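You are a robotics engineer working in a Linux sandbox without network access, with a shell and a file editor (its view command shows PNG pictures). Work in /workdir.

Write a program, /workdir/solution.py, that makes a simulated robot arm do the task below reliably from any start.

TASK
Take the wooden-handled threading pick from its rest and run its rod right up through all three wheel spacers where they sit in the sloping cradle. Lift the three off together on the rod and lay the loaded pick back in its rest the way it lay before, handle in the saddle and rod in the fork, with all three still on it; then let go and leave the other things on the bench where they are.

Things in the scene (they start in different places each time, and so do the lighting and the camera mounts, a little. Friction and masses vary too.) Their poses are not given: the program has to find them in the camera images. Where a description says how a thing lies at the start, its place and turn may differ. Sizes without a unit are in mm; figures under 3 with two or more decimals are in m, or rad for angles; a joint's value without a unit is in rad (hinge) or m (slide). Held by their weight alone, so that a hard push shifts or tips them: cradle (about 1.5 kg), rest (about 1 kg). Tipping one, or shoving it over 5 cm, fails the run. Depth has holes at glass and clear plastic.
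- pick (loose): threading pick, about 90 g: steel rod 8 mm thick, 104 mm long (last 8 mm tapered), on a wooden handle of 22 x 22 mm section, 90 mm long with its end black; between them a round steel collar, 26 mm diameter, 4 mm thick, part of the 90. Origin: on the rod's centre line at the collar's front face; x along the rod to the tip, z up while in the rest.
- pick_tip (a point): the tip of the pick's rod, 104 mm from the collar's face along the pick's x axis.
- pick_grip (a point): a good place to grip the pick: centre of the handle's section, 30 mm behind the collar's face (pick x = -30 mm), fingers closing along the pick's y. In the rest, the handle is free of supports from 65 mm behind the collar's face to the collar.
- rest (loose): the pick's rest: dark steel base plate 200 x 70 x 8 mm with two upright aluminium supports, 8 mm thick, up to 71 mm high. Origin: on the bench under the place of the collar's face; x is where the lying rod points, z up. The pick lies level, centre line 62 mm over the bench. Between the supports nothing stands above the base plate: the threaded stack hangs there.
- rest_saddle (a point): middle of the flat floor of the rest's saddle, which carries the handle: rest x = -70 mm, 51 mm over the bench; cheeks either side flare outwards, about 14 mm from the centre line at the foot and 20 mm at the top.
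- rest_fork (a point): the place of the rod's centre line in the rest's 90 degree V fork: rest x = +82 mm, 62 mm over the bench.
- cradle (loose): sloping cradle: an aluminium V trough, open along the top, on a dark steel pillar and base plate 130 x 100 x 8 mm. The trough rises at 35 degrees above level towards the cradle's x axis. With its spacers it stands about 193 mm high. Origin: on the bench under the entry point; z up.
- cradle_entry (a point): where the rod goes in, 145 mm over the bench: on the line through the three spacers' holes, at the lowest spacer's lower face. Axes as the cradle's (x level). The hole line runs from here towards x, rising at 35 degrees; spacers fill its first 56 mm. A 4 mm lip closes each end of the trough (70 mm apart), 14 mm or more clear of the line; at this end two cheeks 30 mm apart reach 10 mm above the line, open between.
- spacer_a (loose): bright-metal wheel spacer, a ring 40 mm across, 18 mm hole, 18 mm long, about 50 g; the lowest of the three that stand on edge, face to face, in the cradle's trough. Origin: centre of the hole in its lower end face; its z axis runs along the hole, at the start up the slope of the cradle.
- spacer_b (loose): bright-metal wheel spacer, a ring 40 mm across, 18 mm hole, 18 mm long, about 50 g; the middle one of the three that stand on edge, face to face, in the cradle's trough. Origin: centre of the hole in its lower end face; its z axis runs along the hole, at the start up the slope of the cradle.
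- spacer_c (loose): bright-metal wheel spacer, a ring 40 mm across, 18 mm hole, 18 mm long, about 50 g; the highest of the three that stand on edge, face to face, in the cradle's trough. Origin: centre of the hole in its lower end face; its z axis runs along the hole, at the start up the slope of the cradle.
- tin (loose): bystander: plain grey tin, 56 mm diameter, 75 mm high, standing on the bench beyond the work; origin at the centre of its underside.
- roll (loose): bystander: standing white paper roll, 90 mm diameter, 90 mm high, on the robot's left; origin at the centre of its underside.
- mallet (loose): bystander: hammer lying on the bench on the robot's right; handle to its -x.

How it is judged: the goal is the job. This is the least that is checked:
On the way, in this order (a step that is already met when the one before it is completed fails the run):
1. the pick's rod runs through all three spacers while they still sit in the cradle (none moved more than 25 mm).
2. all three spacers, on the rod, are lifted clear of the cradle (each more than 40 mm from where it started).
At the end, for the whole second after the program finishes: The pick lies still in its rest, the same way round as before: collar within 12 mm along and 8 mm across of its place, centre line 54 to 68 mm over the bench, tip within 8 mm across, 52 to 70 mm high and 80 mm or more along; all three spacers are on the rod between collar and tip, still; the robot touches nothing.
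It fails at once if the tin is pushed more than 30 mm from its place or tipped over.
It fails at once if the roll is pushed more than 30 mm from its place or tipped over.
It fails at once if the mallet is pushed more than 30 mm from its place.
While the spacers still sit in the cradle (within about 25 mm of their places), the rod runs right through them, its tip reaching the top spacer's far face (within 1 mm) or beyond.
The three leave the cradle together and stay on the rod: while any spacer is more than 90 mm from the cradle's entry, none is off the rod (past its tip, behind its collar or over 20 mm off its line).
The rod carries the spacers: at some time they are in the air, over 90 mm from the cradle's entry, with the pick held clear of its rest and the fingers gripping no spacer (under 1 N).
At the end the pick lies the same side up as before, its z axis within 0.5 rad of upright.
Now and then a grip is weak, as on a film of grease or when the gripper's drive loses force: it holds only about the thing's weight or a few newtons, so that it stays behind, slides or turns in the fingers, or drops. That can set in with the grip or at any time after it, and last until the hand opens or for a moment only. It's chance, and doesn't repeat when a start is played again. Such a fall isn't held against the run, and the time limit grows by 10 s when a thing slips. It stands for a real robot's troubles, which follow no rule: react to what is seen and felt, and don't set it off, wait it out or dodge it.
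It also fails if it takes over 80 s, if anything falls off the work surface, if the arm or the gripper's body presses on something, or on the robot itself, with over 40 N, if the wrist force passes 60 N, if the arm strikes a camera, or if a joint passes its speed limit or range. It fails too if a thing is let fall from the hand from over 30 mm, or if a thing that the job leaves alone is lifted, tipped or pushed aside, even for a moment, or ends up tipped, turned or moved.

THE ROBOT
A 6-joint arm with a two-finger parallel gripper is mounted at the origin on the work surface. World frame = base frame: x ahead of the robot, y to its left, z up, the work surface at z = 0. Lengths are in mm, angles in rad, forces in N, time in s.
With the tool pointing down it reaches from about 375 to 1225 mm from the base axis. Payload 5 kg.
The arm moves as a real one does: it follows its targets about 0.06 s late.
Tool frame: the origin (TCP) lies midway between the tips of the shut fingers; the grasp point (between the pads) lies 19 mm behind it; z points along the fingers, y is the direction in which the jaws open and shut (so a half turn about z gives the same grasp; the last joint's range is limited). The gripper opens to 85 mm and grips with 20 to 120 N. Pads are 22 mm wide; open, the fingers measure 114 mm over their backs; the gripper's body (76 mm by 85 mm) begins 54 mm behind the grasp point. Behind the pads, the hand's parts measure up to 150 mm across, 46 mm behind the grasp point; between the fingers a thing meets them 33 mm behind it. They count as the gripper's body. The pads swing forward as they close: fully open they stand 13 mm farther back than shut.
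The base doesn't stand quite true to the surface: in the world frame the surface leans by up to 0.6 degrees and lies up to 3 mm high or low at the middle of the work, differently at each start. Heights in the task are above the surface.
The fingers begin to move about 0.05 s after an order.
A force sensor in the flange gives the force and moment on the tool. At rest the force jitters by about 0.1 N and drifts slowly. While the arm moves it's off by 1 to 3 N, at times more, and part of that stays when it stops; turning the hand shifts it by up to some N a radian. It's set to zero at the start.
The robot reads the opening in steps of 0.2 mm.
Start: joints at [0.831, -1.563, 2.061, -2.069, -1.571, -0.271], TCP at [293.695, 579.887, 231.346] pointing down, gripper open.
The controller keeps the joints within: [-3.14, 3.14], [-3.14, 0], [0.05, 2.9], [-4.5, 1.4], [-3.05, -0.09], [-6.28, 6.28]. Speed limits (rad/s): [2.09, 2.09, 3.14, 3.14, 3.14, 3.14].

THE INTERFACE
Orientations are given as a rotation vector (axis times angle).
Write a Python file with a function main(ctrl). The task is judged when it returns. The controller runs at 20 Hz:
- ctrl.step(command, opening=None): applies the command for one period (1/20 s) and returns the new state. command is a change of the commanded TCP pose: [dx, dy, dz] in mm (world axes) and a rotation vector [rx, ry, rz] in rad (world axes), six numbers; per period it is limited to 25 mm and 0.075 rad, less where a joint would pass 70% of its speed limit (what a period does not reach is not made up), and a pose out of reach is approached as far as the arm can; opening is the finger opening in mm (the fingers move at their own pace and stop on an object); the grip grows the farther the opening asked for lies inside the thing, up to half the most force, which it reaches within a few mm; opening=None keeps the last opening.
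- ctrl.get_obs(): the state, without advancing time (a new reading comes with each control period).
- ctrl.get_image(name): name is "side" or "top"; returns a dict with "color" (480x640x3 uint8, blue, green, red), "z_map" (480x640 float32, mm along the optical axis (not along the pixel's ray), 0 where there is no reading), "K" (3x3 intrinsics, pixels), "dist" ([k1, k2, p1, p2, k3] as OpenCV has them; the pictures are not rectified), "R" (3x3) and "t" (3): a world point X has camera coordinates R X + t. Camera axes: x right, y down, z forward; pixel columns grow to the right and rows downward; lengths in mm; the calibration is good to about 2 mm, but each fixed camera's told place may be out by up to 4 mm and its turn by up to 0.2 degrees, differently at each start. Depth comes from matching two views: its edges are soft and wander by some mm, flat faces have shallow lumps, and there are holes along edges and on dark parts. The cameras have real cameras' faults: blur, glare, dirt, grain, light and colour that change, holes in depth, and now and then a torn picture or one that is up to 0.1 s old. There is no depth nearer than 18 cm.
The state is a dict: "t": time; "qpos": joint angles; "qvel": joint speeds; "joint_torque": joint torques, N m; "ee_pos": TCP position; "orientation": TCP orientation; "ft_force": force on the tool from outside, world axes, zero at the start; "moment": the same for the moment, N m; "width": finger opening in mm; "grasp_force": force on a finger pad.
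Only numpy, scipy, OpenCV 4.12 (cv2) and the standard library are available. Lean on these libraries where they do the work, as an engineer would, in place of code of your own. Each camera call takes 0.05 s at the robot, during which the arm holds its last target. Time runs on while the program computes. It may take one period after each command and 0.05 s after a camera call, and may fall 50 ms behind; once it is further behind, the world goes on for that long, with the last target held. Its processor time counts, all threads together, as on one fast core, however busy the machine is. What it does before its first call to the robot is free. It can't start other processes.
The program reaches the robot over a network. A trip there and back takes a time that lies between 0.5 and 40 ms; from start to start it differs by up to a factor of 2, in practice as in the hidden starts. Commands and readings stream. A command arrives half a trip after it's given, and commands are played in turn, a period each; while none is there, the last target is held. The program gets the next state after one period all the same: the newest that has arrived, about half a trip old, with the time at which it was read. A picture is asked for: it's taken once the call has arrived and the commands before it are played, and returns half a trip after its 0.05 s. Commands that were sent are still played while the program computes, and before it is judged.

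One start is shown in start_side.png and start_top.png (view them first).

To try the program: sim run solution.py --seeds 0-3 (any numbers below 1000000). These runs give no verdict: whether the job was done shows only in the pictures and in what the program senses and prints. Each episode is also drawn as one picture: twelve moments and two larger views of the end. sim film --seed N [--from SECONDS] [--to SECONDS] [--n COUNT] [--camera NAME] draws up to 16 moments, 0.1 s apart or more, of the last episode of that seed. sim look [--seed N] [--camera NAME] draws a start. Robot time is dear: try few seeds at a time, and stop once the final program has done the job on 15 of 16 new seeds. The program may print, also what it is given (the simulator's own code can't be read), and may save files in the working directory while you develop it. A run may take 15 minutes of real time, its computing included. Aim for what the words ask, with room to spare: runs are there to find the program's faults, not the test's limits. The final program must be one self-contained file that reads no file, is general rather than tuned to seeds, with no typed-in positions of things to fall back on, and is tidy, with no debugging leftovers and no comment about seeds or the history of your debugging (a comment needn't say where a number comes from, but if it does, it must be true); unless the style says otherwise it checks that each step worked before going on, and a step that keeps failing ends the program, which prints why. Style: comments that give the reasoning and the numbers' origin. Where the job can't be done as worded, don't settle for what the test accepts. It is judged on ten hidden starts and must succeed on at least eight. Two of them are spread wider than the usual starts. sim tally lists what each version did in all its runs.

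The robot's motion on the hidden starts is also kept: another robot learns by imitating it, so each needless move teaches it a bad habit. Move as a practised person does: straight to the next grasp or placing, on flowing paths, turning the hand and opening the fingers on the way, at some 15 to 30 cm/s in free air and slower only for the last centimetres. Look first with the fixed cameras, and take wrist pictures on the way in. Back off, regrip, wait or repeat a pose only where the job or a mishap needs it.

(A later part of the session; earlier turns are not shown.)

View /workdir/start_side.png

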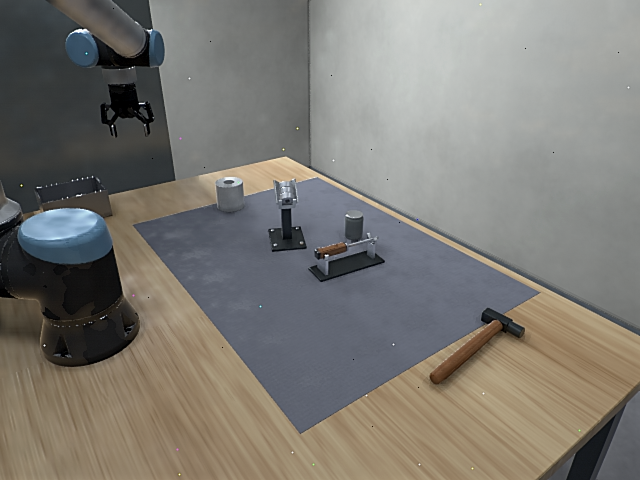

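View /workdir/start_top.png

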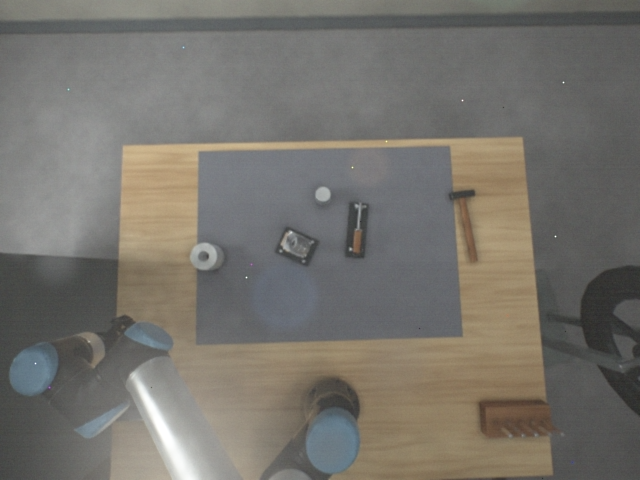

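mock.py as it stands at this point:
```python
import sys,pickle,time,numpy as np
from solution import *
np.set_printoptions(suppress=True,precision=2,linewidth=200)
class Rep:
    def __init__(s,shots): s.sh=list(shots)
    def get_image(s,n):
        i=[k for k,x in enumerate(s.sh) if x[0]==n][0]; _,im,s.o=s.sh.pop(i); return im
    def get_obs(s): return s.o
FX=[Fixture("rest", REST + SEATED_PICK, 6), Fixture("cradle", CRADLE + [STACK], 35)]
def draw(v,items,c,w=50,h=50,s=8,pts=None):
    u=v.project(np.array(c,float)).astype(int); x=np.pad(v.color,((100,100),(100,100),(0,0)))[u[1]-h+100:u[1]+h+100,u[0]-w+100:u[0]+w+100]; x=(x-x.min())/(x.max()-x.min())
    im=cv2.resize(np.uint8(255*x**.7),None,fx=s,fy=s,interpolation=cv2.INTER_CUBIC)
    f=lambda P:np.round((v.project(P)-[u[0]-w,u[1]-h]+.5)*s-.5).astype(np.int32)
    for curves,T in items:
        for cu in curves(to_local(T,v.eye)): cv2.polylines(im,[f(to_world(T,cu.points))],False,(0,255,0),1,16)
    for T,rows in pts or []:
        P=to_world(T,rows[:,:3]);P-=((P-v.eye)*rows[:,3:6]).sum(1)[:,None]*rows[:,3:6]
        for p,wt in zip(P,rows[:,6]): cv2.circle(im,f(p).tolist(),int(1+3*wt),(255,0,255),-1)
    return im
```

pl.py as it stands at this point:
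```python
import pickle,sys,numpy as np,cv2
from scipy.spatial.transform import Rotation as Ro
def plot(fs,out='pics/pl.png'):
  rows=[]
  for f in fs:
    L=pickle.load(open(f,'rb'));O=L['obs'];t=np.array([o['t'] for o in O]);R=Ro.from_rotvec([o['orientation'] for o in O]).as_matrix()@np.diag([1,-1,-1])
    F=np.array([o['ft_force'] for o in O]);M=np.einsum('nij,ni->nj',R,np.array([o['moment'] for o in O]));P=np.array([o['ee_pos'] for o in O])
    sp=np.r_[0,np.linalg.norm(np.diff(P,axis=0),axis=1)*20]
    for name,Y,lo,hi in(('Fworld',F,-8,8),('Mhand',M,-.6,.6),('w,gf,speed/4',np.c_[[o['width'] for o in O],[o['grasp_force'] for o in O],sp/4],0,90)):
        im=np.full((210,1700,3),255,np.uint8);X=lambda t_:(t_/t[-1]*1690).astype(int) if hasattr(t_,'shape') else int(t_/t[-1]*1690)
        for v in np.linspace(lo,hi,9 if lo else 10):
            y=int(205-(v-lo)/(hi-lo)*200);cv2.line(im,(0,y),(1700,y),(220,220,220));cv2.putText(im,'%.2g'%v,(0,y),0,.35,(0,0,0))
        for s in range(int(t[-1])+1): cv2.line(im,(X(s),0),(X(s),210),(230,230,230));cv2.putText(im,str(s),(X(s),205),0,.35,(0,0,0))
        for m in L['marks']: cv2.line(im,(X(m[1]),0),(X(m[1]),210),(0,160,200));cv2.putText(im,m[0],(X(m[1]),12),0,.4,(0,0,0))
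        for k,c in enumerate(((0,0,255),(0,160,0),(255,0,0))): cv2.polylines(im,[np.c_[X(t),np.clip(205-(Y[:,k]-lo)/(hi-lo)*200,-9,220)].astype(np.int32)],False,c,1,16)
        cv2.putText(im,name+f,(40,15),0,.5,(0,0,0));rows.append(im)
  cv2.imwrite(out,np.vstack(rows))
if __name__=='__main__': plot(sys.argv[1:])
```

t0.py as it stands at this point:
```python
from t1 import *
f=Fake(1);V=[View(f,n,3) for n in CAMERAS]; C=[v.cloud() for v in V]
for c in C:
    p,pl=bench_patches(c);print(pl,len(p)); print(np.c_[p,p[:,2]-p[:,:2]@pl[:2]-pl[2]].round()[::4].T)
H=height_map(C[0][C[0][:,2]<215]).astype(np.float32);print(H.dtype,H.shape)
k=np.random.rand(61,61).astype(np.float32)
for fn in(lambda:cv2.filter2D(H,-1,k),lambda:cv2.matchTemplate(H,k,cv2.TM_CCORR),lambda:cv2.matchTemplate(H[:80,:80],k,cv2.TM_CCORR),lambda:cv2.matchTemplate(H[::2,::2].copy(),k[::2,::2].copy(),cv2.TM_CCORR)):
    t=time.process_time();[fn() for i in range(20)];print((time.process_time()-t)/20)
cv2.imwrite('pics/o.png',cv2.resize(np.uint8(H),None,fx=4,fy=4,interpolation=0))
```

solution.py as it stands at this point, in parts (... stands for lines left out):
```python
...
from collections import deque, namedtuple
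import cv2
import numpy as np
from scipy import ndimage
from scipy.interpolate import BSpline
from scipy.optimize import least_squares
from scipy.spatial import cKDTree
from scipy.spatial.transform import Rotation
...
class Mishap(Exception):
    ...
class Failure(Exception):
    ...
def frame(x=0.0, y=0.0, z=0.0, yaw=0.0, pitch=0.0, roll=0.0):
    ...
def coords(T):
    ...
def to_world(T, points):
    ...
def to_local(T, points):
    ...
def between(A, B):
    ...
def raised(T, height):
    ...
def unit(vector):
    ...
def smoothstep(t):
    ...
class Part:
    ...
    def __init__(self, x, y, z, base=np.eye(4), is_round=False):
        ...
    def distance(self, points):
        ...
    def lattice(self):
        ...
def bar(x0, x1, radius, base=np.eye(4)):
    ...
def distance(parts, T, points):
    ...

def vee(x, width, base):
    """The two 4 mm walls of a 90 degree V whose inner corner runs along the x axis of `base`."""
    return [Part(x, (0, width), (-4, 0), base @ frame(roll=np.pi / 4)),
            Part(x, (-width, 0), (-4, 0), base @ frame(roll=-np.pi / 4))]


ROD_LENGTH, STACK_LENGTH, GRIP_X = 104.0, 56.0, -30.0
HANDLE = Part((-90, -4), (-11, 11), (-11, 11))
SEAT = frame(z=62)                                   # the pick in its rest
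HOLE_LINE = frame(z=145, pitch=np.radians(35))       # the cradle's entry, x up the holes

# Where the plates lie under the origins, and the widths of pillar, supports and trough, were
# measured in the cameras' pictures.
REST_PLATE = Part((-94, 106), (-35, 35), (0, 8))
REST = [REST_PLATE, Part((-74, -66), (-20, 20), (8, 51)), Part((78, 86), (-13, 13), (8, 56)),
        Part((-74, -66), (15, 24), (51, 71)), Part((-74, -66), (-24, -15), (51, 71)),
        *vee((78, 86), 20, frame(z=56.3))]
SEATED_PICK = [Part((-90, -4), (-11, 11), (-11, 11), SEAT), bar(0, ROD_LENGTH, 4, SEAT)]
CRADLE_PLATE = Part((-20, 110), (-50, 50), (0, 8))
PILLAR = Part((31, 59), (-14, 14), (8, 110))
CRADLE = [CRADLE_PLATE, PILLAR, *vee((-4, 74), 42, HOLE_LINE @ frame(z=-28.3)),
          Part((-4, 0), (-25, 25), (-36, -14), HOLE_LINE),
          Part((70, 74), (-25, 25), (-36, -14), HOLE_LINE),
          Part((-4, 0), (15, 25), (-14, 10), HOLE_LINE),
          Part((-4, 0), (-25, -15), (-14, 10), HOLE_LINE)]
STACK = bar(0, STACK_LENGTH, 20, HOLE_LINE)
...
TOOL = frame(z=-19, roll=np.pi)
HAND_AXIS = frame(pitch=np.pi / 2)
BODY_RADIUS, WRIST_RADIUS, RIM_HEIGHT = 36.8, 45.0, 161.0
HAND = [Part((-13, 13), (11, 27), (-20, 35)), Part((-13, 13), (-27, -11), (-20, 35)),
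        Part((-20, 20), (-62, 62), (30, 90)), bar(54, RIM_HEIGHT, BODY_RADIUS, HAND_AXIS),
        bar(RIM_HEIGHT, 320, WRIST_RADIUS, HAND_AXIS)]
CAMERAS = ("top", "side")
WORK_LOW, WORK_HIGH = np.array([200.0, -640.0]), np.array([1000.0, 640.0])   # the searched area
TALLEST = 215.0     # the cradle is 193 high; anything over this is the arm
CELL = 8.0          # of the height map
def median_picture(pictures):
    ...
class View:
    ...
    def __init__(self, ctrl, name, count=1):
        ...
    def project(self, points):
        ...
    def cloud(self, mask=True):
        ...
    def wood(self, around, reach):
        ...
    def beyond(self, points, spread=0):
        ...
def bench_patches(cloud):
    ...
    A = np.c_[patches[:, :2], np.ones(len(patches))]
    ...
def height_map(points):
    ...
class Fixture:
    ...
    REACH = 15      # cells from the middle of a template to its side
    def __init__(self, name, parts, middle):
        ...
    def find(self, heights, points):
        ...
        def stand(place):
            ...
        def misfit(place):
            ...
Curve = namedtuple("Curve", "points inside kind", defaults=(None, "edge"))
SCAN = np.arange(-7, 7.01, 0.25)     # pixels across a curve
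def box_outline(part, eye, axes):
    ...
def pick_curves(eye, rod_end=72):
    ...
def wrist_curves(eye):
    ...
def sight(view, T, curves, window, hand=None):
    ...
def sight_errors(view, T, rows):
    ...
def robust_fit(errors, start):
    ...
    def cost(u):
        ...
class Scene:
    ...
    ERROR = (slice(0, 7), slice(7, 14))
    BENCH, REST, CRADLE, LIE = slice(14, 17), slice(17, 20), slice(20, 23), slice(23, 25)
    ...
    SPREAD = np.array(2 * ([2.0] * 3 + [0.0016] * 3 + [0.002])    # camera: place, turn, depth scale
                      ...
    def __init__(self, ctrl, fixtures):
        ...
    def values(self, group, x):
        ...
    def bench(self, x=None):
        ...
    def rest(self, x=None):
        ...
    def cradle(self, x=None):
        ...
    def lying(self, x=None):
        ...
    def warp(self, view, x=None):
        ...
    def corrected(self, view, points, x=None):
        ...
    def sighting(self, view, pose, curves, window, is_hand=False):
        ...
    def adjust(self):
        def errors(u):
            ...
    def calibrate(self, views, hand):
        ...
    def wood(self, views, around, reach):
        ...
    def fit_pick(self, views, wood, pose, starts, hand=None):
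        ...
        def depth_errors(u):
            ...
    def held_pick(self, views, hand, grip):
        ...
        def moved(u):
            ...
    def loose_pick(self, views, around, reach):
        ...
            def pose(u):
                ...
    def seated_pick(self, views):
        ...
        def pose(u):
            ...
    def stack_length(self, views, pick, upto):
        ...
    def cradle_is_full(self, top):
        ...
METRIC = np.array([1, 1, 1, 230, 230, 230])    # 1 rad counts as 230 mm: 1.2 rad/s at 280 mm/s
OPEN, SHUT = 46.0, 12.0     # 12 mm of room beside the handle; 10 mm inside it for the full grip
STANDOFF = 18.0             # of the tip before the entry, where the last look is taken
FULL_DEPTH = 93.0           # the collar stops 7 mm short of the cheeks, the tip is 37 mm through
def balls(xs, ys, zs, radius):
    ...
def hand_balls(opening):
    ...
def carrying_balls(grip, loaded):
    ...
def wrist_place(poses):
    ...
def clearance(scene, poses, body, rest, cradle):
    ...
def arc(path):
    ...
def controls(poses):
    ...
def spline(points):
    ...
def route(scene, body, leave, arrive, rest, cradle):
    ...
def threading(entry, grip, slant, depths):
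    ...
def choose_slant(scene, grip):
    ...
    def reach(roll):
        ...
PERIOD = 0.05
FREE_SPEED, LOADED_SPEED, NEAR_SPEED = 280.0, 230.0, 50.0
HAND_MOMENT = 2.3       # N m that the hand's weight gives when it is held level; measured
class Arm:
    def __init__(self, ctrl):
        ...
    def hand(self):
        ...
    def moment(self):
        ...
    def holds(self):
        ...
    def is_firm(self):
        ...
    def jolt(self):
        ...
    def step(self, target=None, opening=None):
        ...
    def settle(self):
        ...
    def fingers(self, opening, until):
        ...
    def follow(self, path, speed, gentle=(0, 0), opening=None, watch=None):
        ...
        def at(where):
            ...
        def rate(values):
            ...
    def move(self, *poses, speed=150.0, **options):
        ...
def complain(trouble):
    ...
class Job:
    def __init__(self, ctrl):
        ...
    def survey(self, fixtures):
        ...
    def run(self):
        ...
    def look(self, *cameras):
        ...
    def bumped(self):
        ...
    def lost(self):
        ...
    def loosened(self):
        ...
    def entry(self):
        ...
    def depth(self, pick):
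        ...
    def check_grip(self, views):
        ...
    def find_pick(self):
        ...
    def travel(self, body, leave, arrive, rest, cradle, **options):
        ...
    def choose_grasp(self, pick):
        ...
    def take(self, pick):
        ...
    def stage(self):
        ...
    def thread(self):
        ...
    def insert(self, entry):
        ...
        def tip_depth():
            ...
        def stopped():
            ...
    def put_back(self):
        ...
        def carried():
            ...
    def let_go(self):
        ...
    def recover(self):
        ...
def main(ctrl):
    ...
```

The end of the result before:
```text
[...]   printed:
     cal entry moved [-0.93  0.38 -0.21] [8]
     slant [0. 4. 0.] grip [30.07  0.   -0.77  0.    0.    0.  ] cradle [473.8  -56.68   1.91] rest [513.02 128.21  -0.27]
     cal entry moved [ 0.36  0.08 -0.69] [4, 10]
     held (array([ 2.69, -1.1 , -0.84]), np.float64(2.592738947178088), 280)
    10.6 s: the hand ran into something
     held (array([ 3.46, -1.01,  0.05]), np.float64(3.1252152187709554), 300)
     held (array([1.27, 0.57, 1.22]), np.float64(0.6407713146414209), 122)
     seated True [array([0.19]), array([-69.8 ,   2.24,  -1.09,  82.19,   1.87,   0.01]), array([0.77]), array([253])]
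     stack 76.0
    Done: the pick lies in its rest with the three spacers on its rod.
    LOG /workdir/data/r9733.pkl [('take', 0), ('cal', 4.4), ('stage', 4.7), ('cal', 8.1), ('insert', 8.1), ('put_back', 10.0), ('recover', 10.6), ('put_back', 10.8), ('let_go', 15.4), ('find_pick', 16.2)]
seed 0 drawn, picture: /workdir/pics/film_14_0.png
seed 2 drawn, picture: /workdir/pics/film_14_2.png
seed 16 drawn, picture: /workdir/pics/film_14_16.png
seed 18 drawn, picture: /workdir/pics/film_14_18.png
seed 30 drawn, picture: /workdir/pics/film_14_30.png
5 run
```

```bash
cd /workdir; ls -la data; sed -i "s/M=np.einsum('nij,ni->nj',R,np.array(\[o\['moment'\] for o in O\]))/&-2.3*np.c_[-R[:,2,1],R[:,2,0],0*t]/" pl.py; python3 pl.py data/r7871.pkl data/r22336.pkl data/r106.pkl; python3 - <<'E'
import pickle,numpy as np
np.set_printoptions(suppress=True,precision=2,linewidth=220)
for f,rs in(('7871',[(5.3,9),(28,33)]),('22336',[(5.2,6),(11.5,16.3),(26.5,30.3)]),('106',[(6.2,9.6),(11.7,14.6)]),('9733',[(10.3,11)])):
    O=pickle.load(open(f'/workdir/data/r{f}.pkl','rb'))['obs']
    for a,b in rs:
        A=np.array([[o['t'],o['width'],o['grasp_force']] for o in O if a<o['t']<b]);print(f,a,b);print(A[:,2].round().astype(int));print(A[:,1].round(1))
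E
```

View /workdir/pics/pl.png

```bash
cd /workdir; cat > shots.py <<'E'
from mock import *
def sheet(f,out='pics/o.png',skip=6):
    L=pickle.load(open(f,'rb'));T=[];last=None
    for n,im,o in L['shots'][skip:]:
        if last and last[0]==n and o['t']-last[1]<.16: continue
        last=(n,o['t']);rp=Rep([(n,im,o)]);v=View(rp,n);H=Arm(rp).hand();c=to_world(H,[10,0,0])
        if np.hypot(H[0,3]-294,H[1,3]-580)<20: c=prev
        else: prev=c-(0,0,30)
        x=draw(v,[(lambda e:pick_curves(e,104),H@frame(30))],c,55,45,3);cv2.putText(x,'%s %.1f'%(n,o['t']),(3,14),0,.5,(0,255,255),1);T.append(x)
    while len(T)%5: T.append(T[0]*0)
    return np.vstack([np.hstack(T[i:i+5]) for i in range(0,len(T),5)])
cv2.imwrite('pics/o.png',np.vstack([sheet(f) for f in sys.argv[1:]]))
E
python3 shots.py data/r7871.pkl data/r22336.pkl
```

View /workdir/pics/o.png

```text
total 348204
drwxr-xr-x 2 agent agent     4096 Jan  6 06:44 .
drwxr-xr-x 5 agent agent     4096 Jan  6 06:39 ..
-rw-r--r-- 1 agent agent      839 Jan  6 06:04 plates.pkl
-rw-r--r-- 1 agent agent 41138812 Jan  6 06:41 r106.pkl
-rw-r--r-- 1 agent agent 67108864 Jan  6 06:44 r21199.pkl
-rw-r--r-- 1 agent agent 49805954 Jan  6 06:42 r22336.pkl
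-rw-r--r-- 1 agent agent 67085417 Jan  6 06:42 r7871.pkl
-rw-r--r-- 1 agent agent 28135104 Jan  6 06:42 r9733.pkl
-rw-r--r-- 1 agent agent 17207555 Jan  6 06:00 s0.pkl
-rw-r--r-- 1 agent agent 17207555 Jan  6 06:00 s1.pkl
-rw-r--r-- 1 agent agent 17207555 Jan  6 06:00 s2.pkl
-rw-r--r-- 1 agent agent 17207555 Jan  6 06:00 s3.pkl
-rw-r--r-- 1 agent agent 17207555 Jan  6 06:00 s4.pkl
-rw-r--r-- 1 agent agent 17207555 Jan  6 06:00 s5.pkl
7871 5.3 9
[59 59 59 59 59 18 10 64 64 64 64 64 64 64 64 64 64 64 64 64 64 64 64 64 64 64 64 64 64 64 64 64 64 64 64 64 64 64 64 64 64 64 64 64 64 64 64 64 64 64 64 64 64 64 64 64 65 65 65 66 65 65 65 65 65 65 65]
[21.2 21.2 21.2 21.2 21.2 21.8 21.8 21.1 21.1 21.1 21.1 21.1 21.1 21.1 21.1 21.1 21.1 21.1 21.1 21.1 21.1 21.1 21.1 21.1 21.1 21.1 21.1 21.1 21.1 21.1 21.1 21.1 21.1 21.1 21.1 21.1 21.1 21.1 21.1 21.1 21.1 21.1 21.1
 21.1 21.1 21.1 21.1 21.1 21.1 21.1 21.1 21.1 21.1 21.1 21.1 21.1 21.1 21.1 21.1 21.1 21.1 21.1 21.1 21.1 21.1 21.1 21.1]
7871 28 33
[59 59 59 59 59 59 59 59 59 59 59 59 59 59 59 59 59 59 59 59 59 59 59 59 59 59 59 59 59 59 59 59 59 59 59 59 59 59 59 59 59 59 59 59 59 59 59 59 59 59 59 59 59 59 59 59 59 59 59 59 59 59 59 59 59 59 59 59 59 59 59 59 59
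 59 59 59 59 59 59 59 59 59 59 59 59 59 59 59 59 59 59 59 59 59 59 59 59 59]
[21.2 21.2 21.2 21.2 21.2 21.2 21.2 21.2 21.2 21.2 21.2 21.2 21.2 21.2 21.2 21.2 21.2 21.2 21.2 21.2 21.2 21.2 21.2 21.2 21.2 21.2 21.2 21.2 21.2 21.2 21.2 21.2 21.2 21.2 21.2 21.2 21.2 21.2 21.2 21.2 21.2 21.2 21.2
 21.2 21.2 21.2 21.2 21.2 21.2 21.2 21.2 21.2 21.2 21.2 21.2 21.2 21.2 21.2 21.2 21.2 21.2 21.2 21.2 21.2 21.2 21.2 21.2 21.2 21.2 21.2 21.2 21.2 21.2 21.2 21.2 21.2 21.2 21.2 21.2 21.2 21.2 21.2 21.2 21.2 21.2 21.2
 21.2 21.2 21.2 21.2 21.2 21.2 21.2 21.2 21.2 21.2 21.2 21.2]
22336 5.2 6
[ 0 58 58 59 59 18  7  6  6  6  6  6  0]
[31.5 21.2 21.2 21.2 21.2 21.8 22.  22.  22.  22.  22.  22.  22.3]
22336 11.5 16.3
[59 59 59 59 59 59 59 59 59 59 59 59 59 59 59 59 59 59 59 59 59 59 59 59 59 59 59 59 23  0  1  2 57 57 57 57 57 57 57 57 57 57 57 57 57 57 57 57 57 57 57 57 57 57 57 57 57 57 57 57 57 57 57 57 57 57 57 57 57 57 57 57 57
 57 57 42  0  0  0  0  0  0  0  0  0  0  0  0  0  0]
[21.2 21.2 21.2 21.2 21.2 21.2 21.2 21.2 21.2 21.2 21.2 21.2 21.2 21.2 21.2 21.2 21.2 21.2 21.2 21.2 21.2 21.2 21.2 21.2 21.2 21.2 21.2 21.2 21.8 24.8 25.  24.5 21.2 21.2 21.2 21.2 21.2 21.2 21.2 21.2 21.2 21.2 21.2
 21.2 21.2 21.2 21.2 21.2 21.2 21.2 21.2 21.2 21.2 21.2 21.2 21.2 21.2 21.2 21.2 21.2 21.2 21.2 21.2 21.2 21.2 21.2 21.2 21.2 21.2 21.2 21.2 21.2 21.2 21.2 21.2 21.8 24.8 25.  24.5 17.8 12.4 12.1 12.1 12.1 12.1 12.1
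 12.1 12.1 12.1 12.1]
22336 26.5 30.3
[60 60 60 60 60 60 60 60 60 60 60 60 60 60 60 60 60 60 60 60 60 60 60 60 60 60 60 60 60 60 60 60 60 60 60 60 60 60 60 60 60 60 60 60 60 60 60 60 60 60 60 60 60 60 60 60 60 60 60 60 60 60 60 60 60 60 60 60 60 60 60 60 60
 58]
[21.2 21.2 21.2 21.2 21.2 21.2 21.2 21.2 21.2 21.2 21.2 21.2 21.2 21.2 21.2 21.2 21.2 21.2 21.2 21.2 21.2 21.2 21.2 21.2 21.2 21.2 21.2 21.2 21.2 21.2 21.2 21.2 21.2 21.2 21.2 21.2 21.2 21.2 21.2 21.2 21.2 21.2 21.2
 21.2 21.2 21.2 21.2 21.2 21.2 21.2 21.2 21.2 21.2 21.2 21.2 21.2 21.2 21.2 21.2 21.2 21.2 21.2 21.2 21.2 21.2 21.2 21.2 21.2 21.2 21.2 21.2 21.2 21.2 21.2]
106 6.2 9.6
[58 58 58 58 61 44  9 63 63 63 63 63 63 63 63 63 63 63 63 63 63 63 63 63 63 63 63 63 63 63 63 63 63 63 63 63 63 63 63 63 63 63 63 63 63 63 63 63 63 63 63 63 63 63 63 63 63 63 63 63 63 68 66]
[21.2 21.2 21.2 21.2 21.2 21.4 22.  21.1 21.1 21.1 21.1 21.1 21.1 21.1 21.1 21.1 21.1 21.1 21.1 21.1 21.1 21.1 21.1 21.1 21.1 21.1 21.1 21.1 21.1 21.1 21.1 21.1 21.1 21.1 21.1 21.1 21.1 21.1 21.1 21.1 21.1 21.1 21.1
 21.1 21.1 21.1 21.1 21.1 21.1 21.1 21.1 21.1 21.1 21.1 21.1 21.1 21.1 21.1 21.1 21.1 21.1 21.1 21.1]
106 11.7 14.6
[59 59 59 59 59 59 25  7 63 63 63 63 63 63 63 63 63 63 63 63 63 63 63 63 63 63 63 63 63 63 63 63 63 63 63 63 63 63 63 63 63 63 63 63 63 63 63 63 63 63 63 64 64]
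[21.2 21.2 21.2 21.2 21.2 21.2 21.6 22.  21.1 21.1 21.1 21.1 21.1 21.1 21.1 21.1 21.1 21.1 21.1 21.1 21.1 21.1 21.1 21.1 21.1 21.1 21.1 21.1 21.1 21.1 21.1 21.1 21.1 21.1 21.1 21.1 21.1 21.1 21.1 21.1 21.1 21.1 21.1
 21.1 21.1 21.1 21.1 21.1 21.1 21.1 21.1 21.1 21.1]
9733 10.3 11
[59 59 59 59 59 59 59 59 59 59]
[21.1 21.1 21.1 21.1 21.1 21.1 21.1 21.1 21.1 21.1]
```

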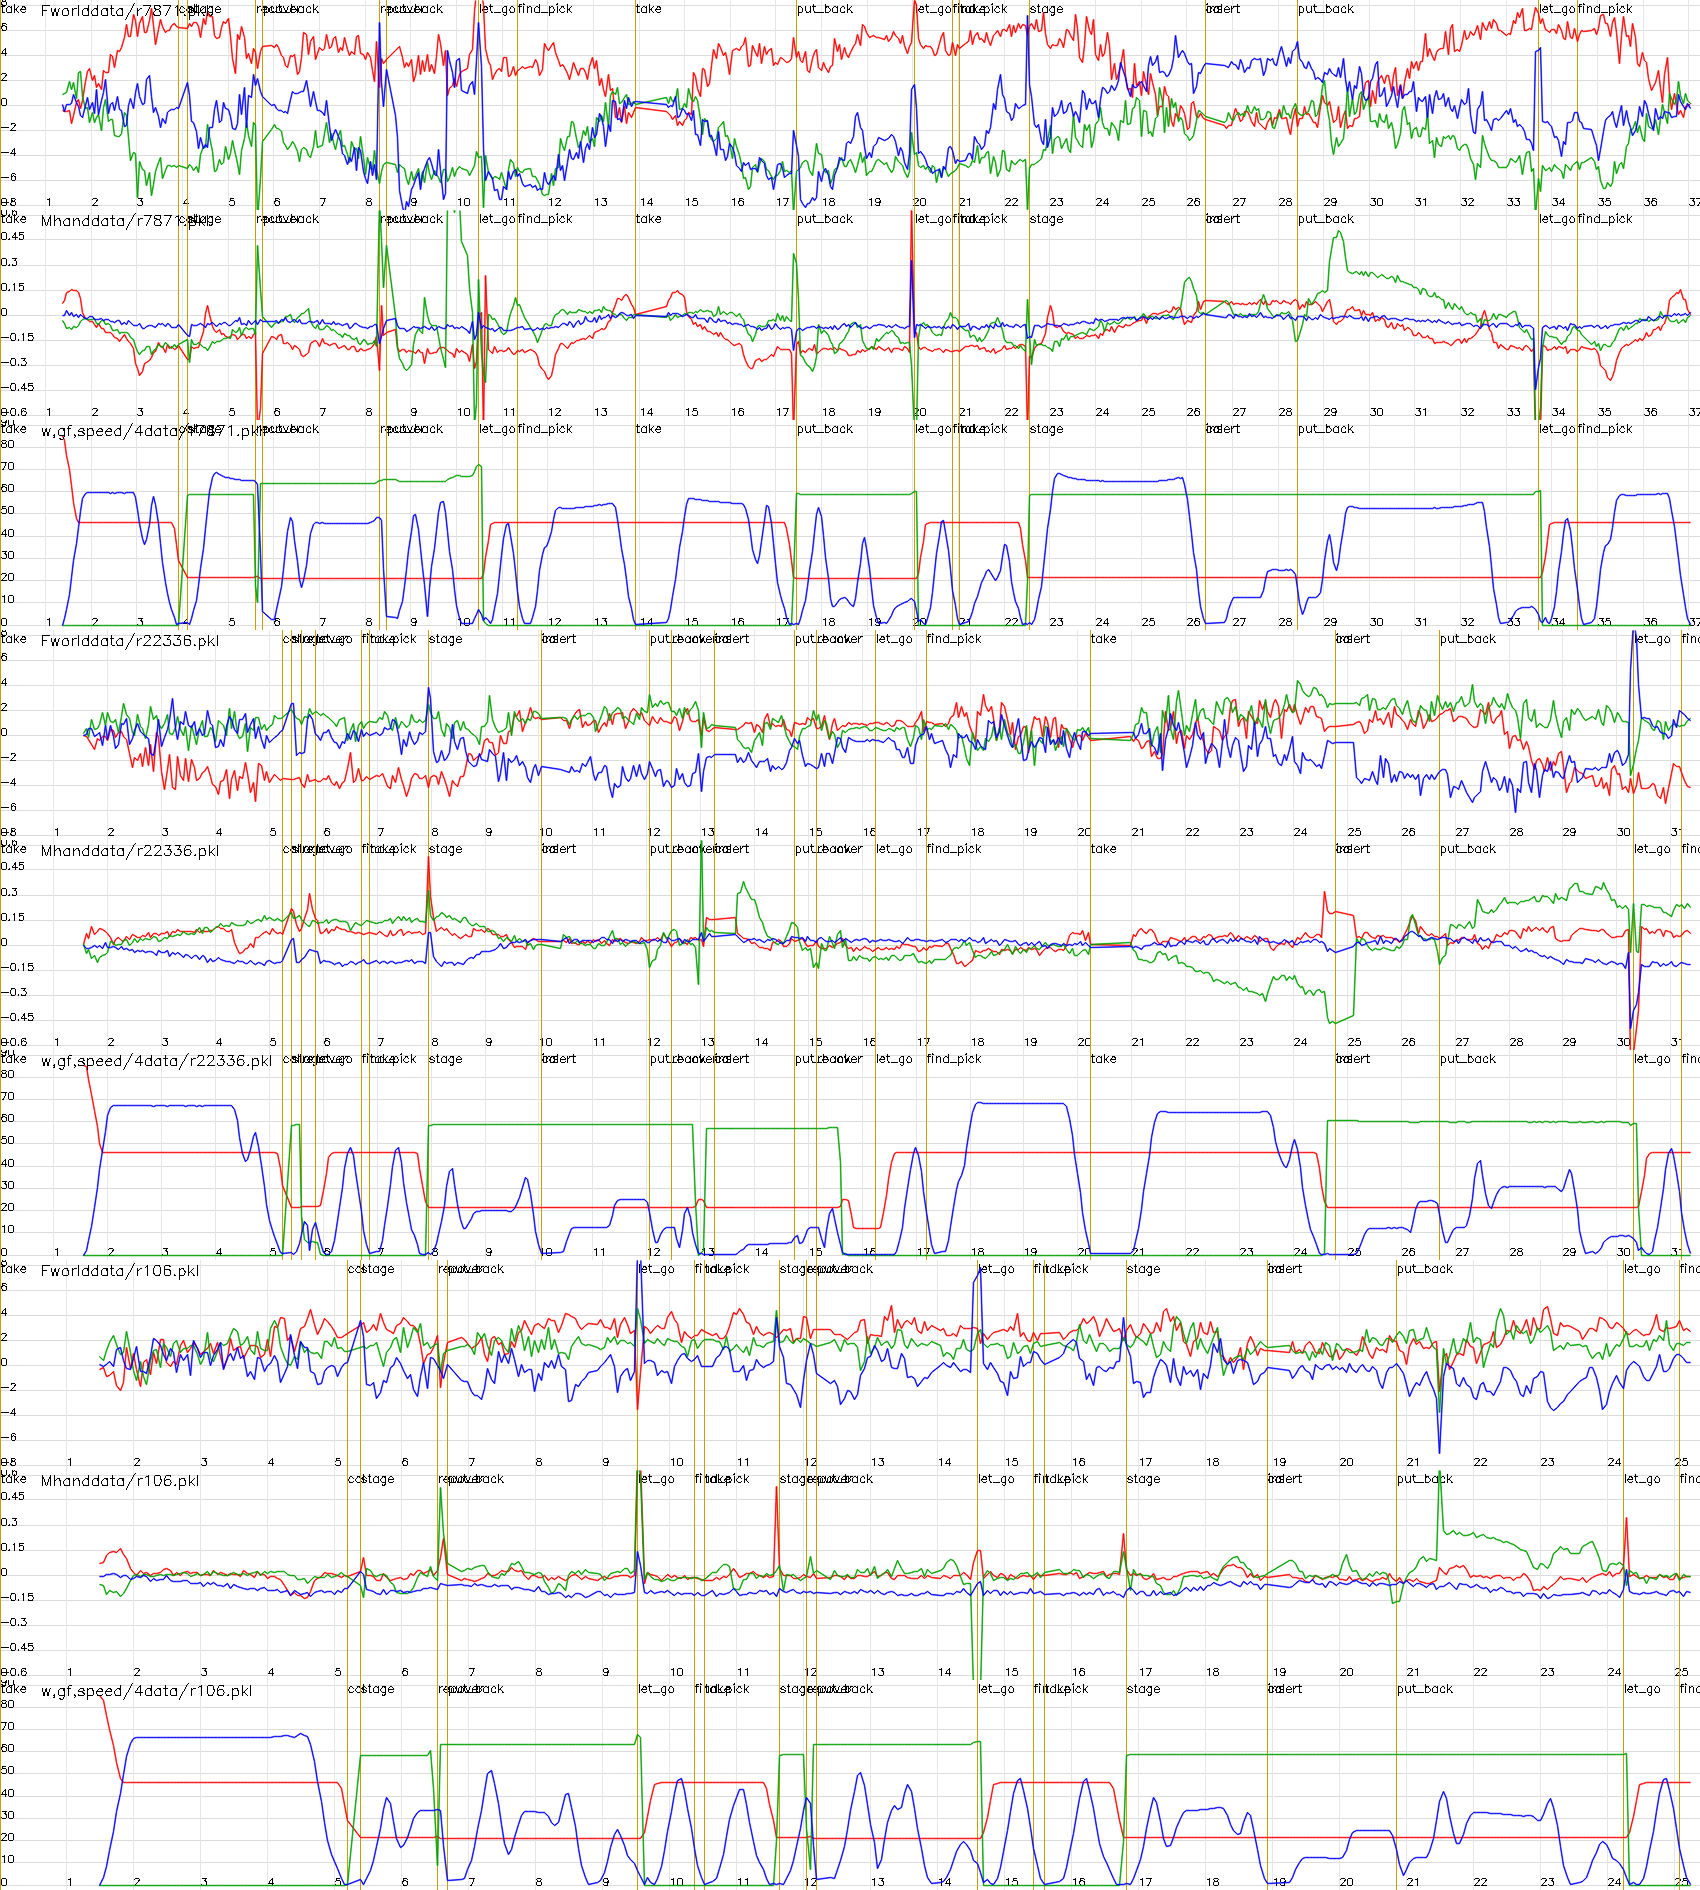

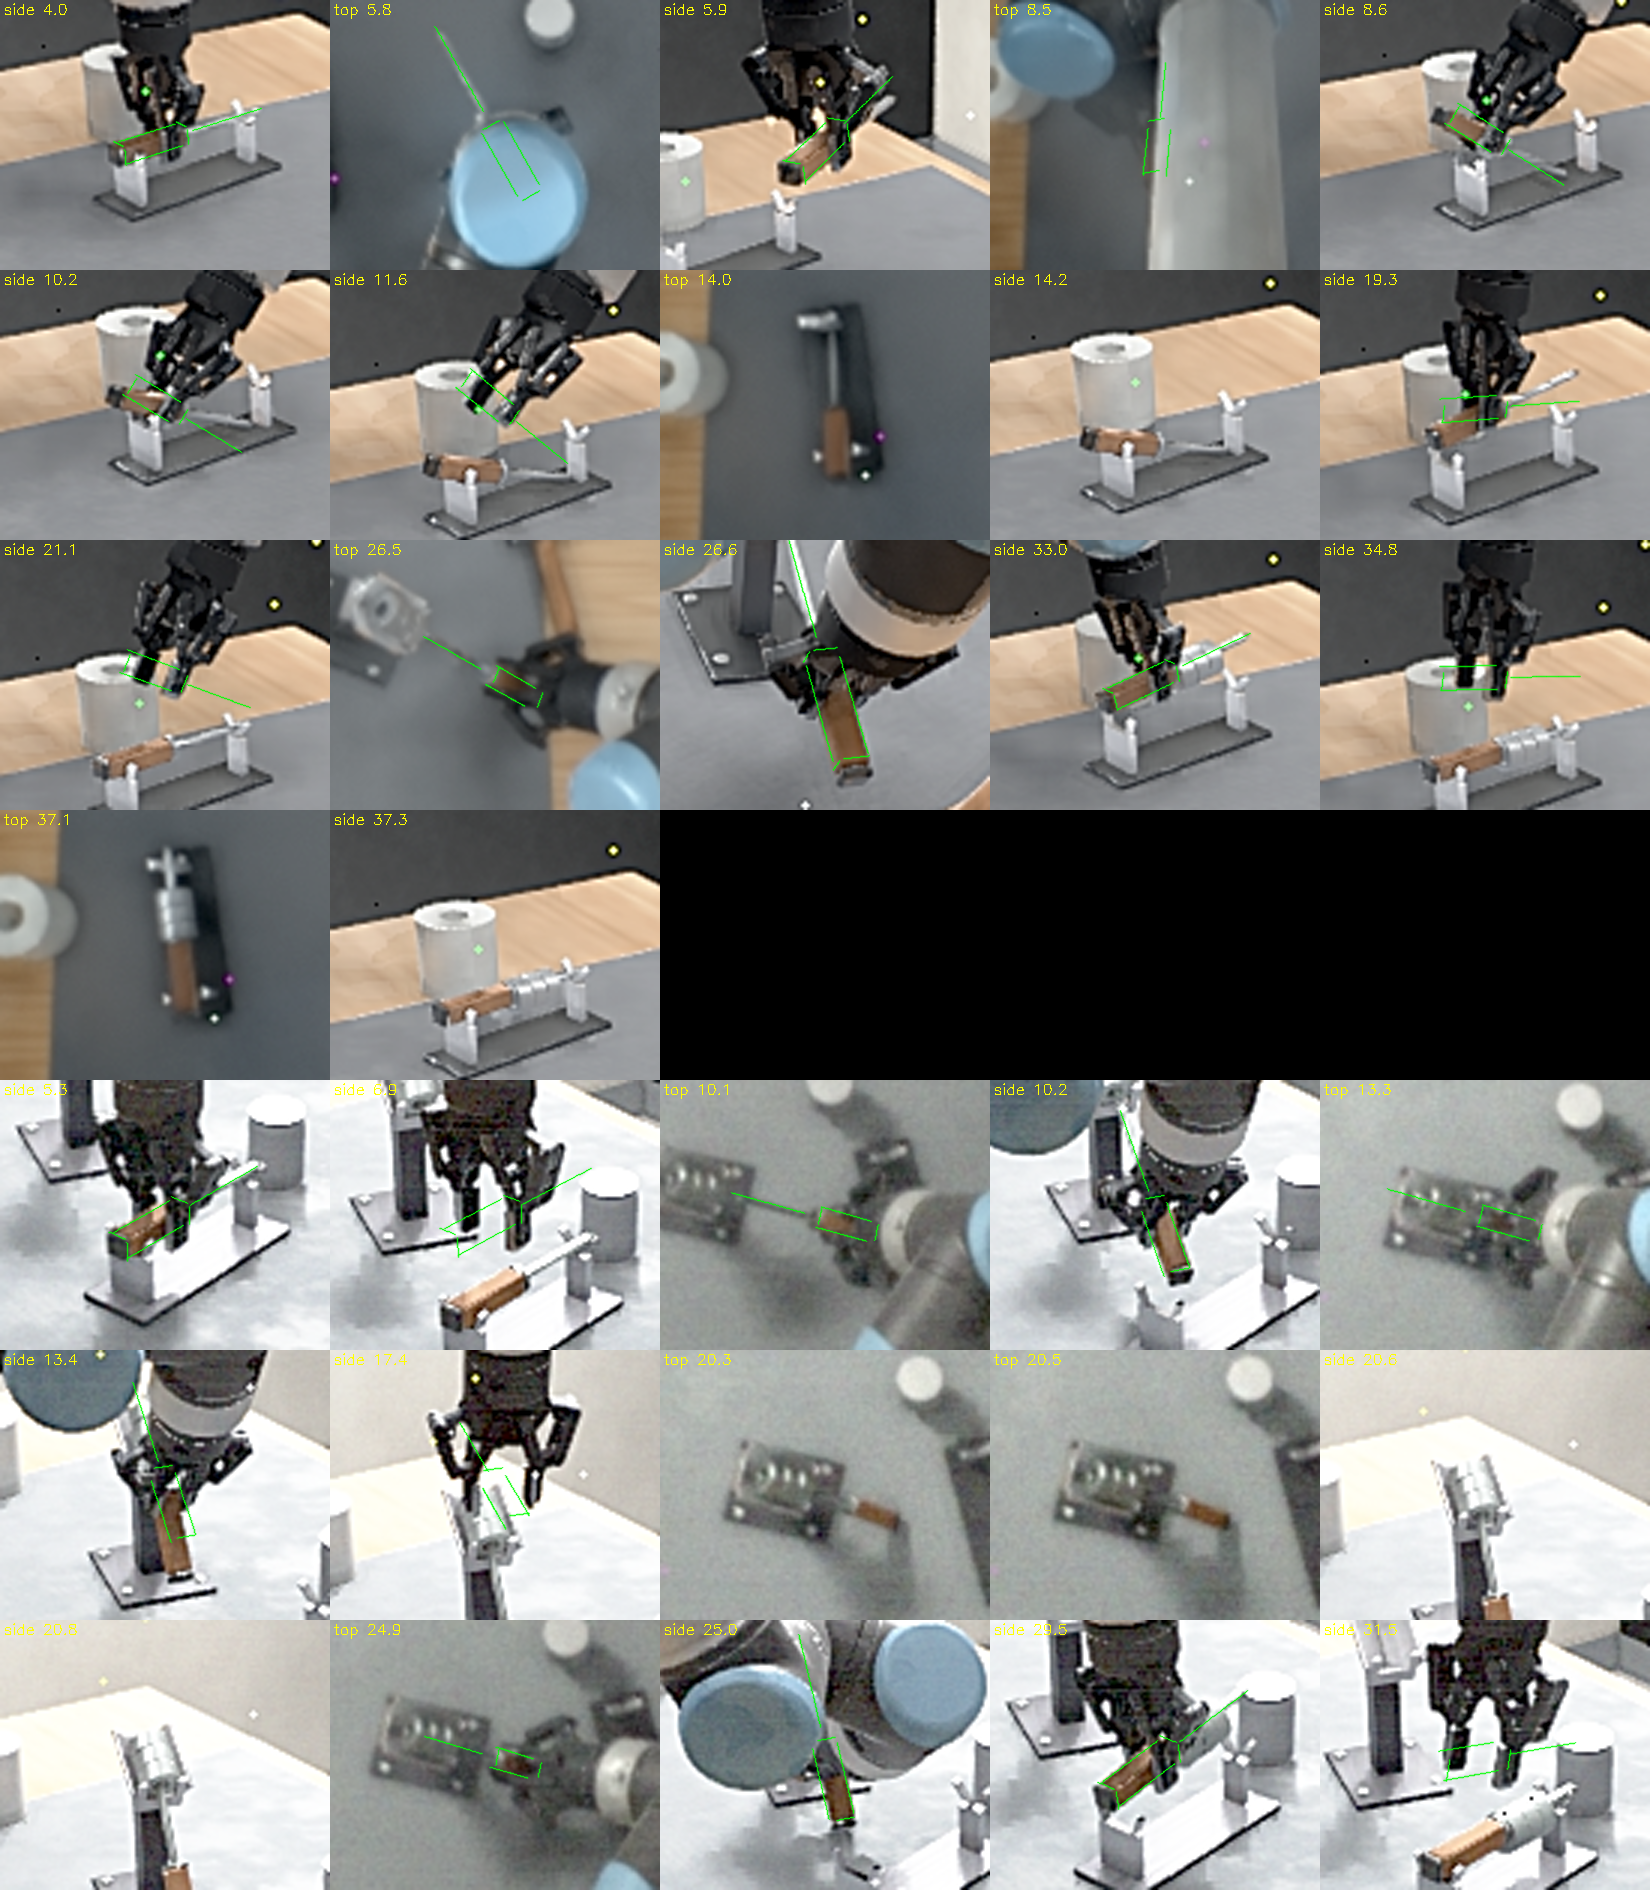

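```bash
cd /workdir; mv data/r*.pkl old/; rm old/r21199.pkl; sed -i 's/GRIP_X = 104.0, 56.0, -30.0/GRIP_X = 104.0, 56.0, -22.0/' solution.py; (cat solution.py; cat <<'E'
def main(ctrl):
    J=Job(ctrl);a=J.arm;J.take(J.scene.lying());H=a.target
    a.move(raised(H,60),frame(y=-100)@raised(H,60));a.settle();T=[]
    o=20.0
    for want in (12,7,5,3.5,2.5):
        for i in range(8):
            f=a.state['grasp_force'];o+=np.clip((f-want)*0.012,-.1,.3);a.step(opening=o)
            v=View(ctrl,'side');s=ctrl.get_obs();u=v.project(H[:3,3]+(20,-100,20)).astype(int)
            im=cv2.resize(np.uint8(v.color[u[1]-40:u[1]+40,u[0]-55:u[0]+55]),None,fx=2,fy=2);cv2.putText(im,'%.1f %.1fN %.2f'%(s['t'],s['grasp_force'],o),(2,12),0,.45,(0,255,255));T.append(im)
    cv2.imwrite('/workdir/pics/o.png',np.vstack([np.hstack(T[i:i+8]) for i in range(0,40,8)]))
E
) > dev.py; sim run dev.py --seeds 3
```

View /workdir/pics/o.png

```text
seed 3: ran (12.92 s, 0.75 s of it while the program computed)
  peaks (forces smoothed over 0.04 s; joint_speed as a share of its limit): {'wrist_N': 4.02, 'joint_speed': 0.3}
seed 3 drawn, picture: /workdir/pics/film_15_3.png
1 run
```

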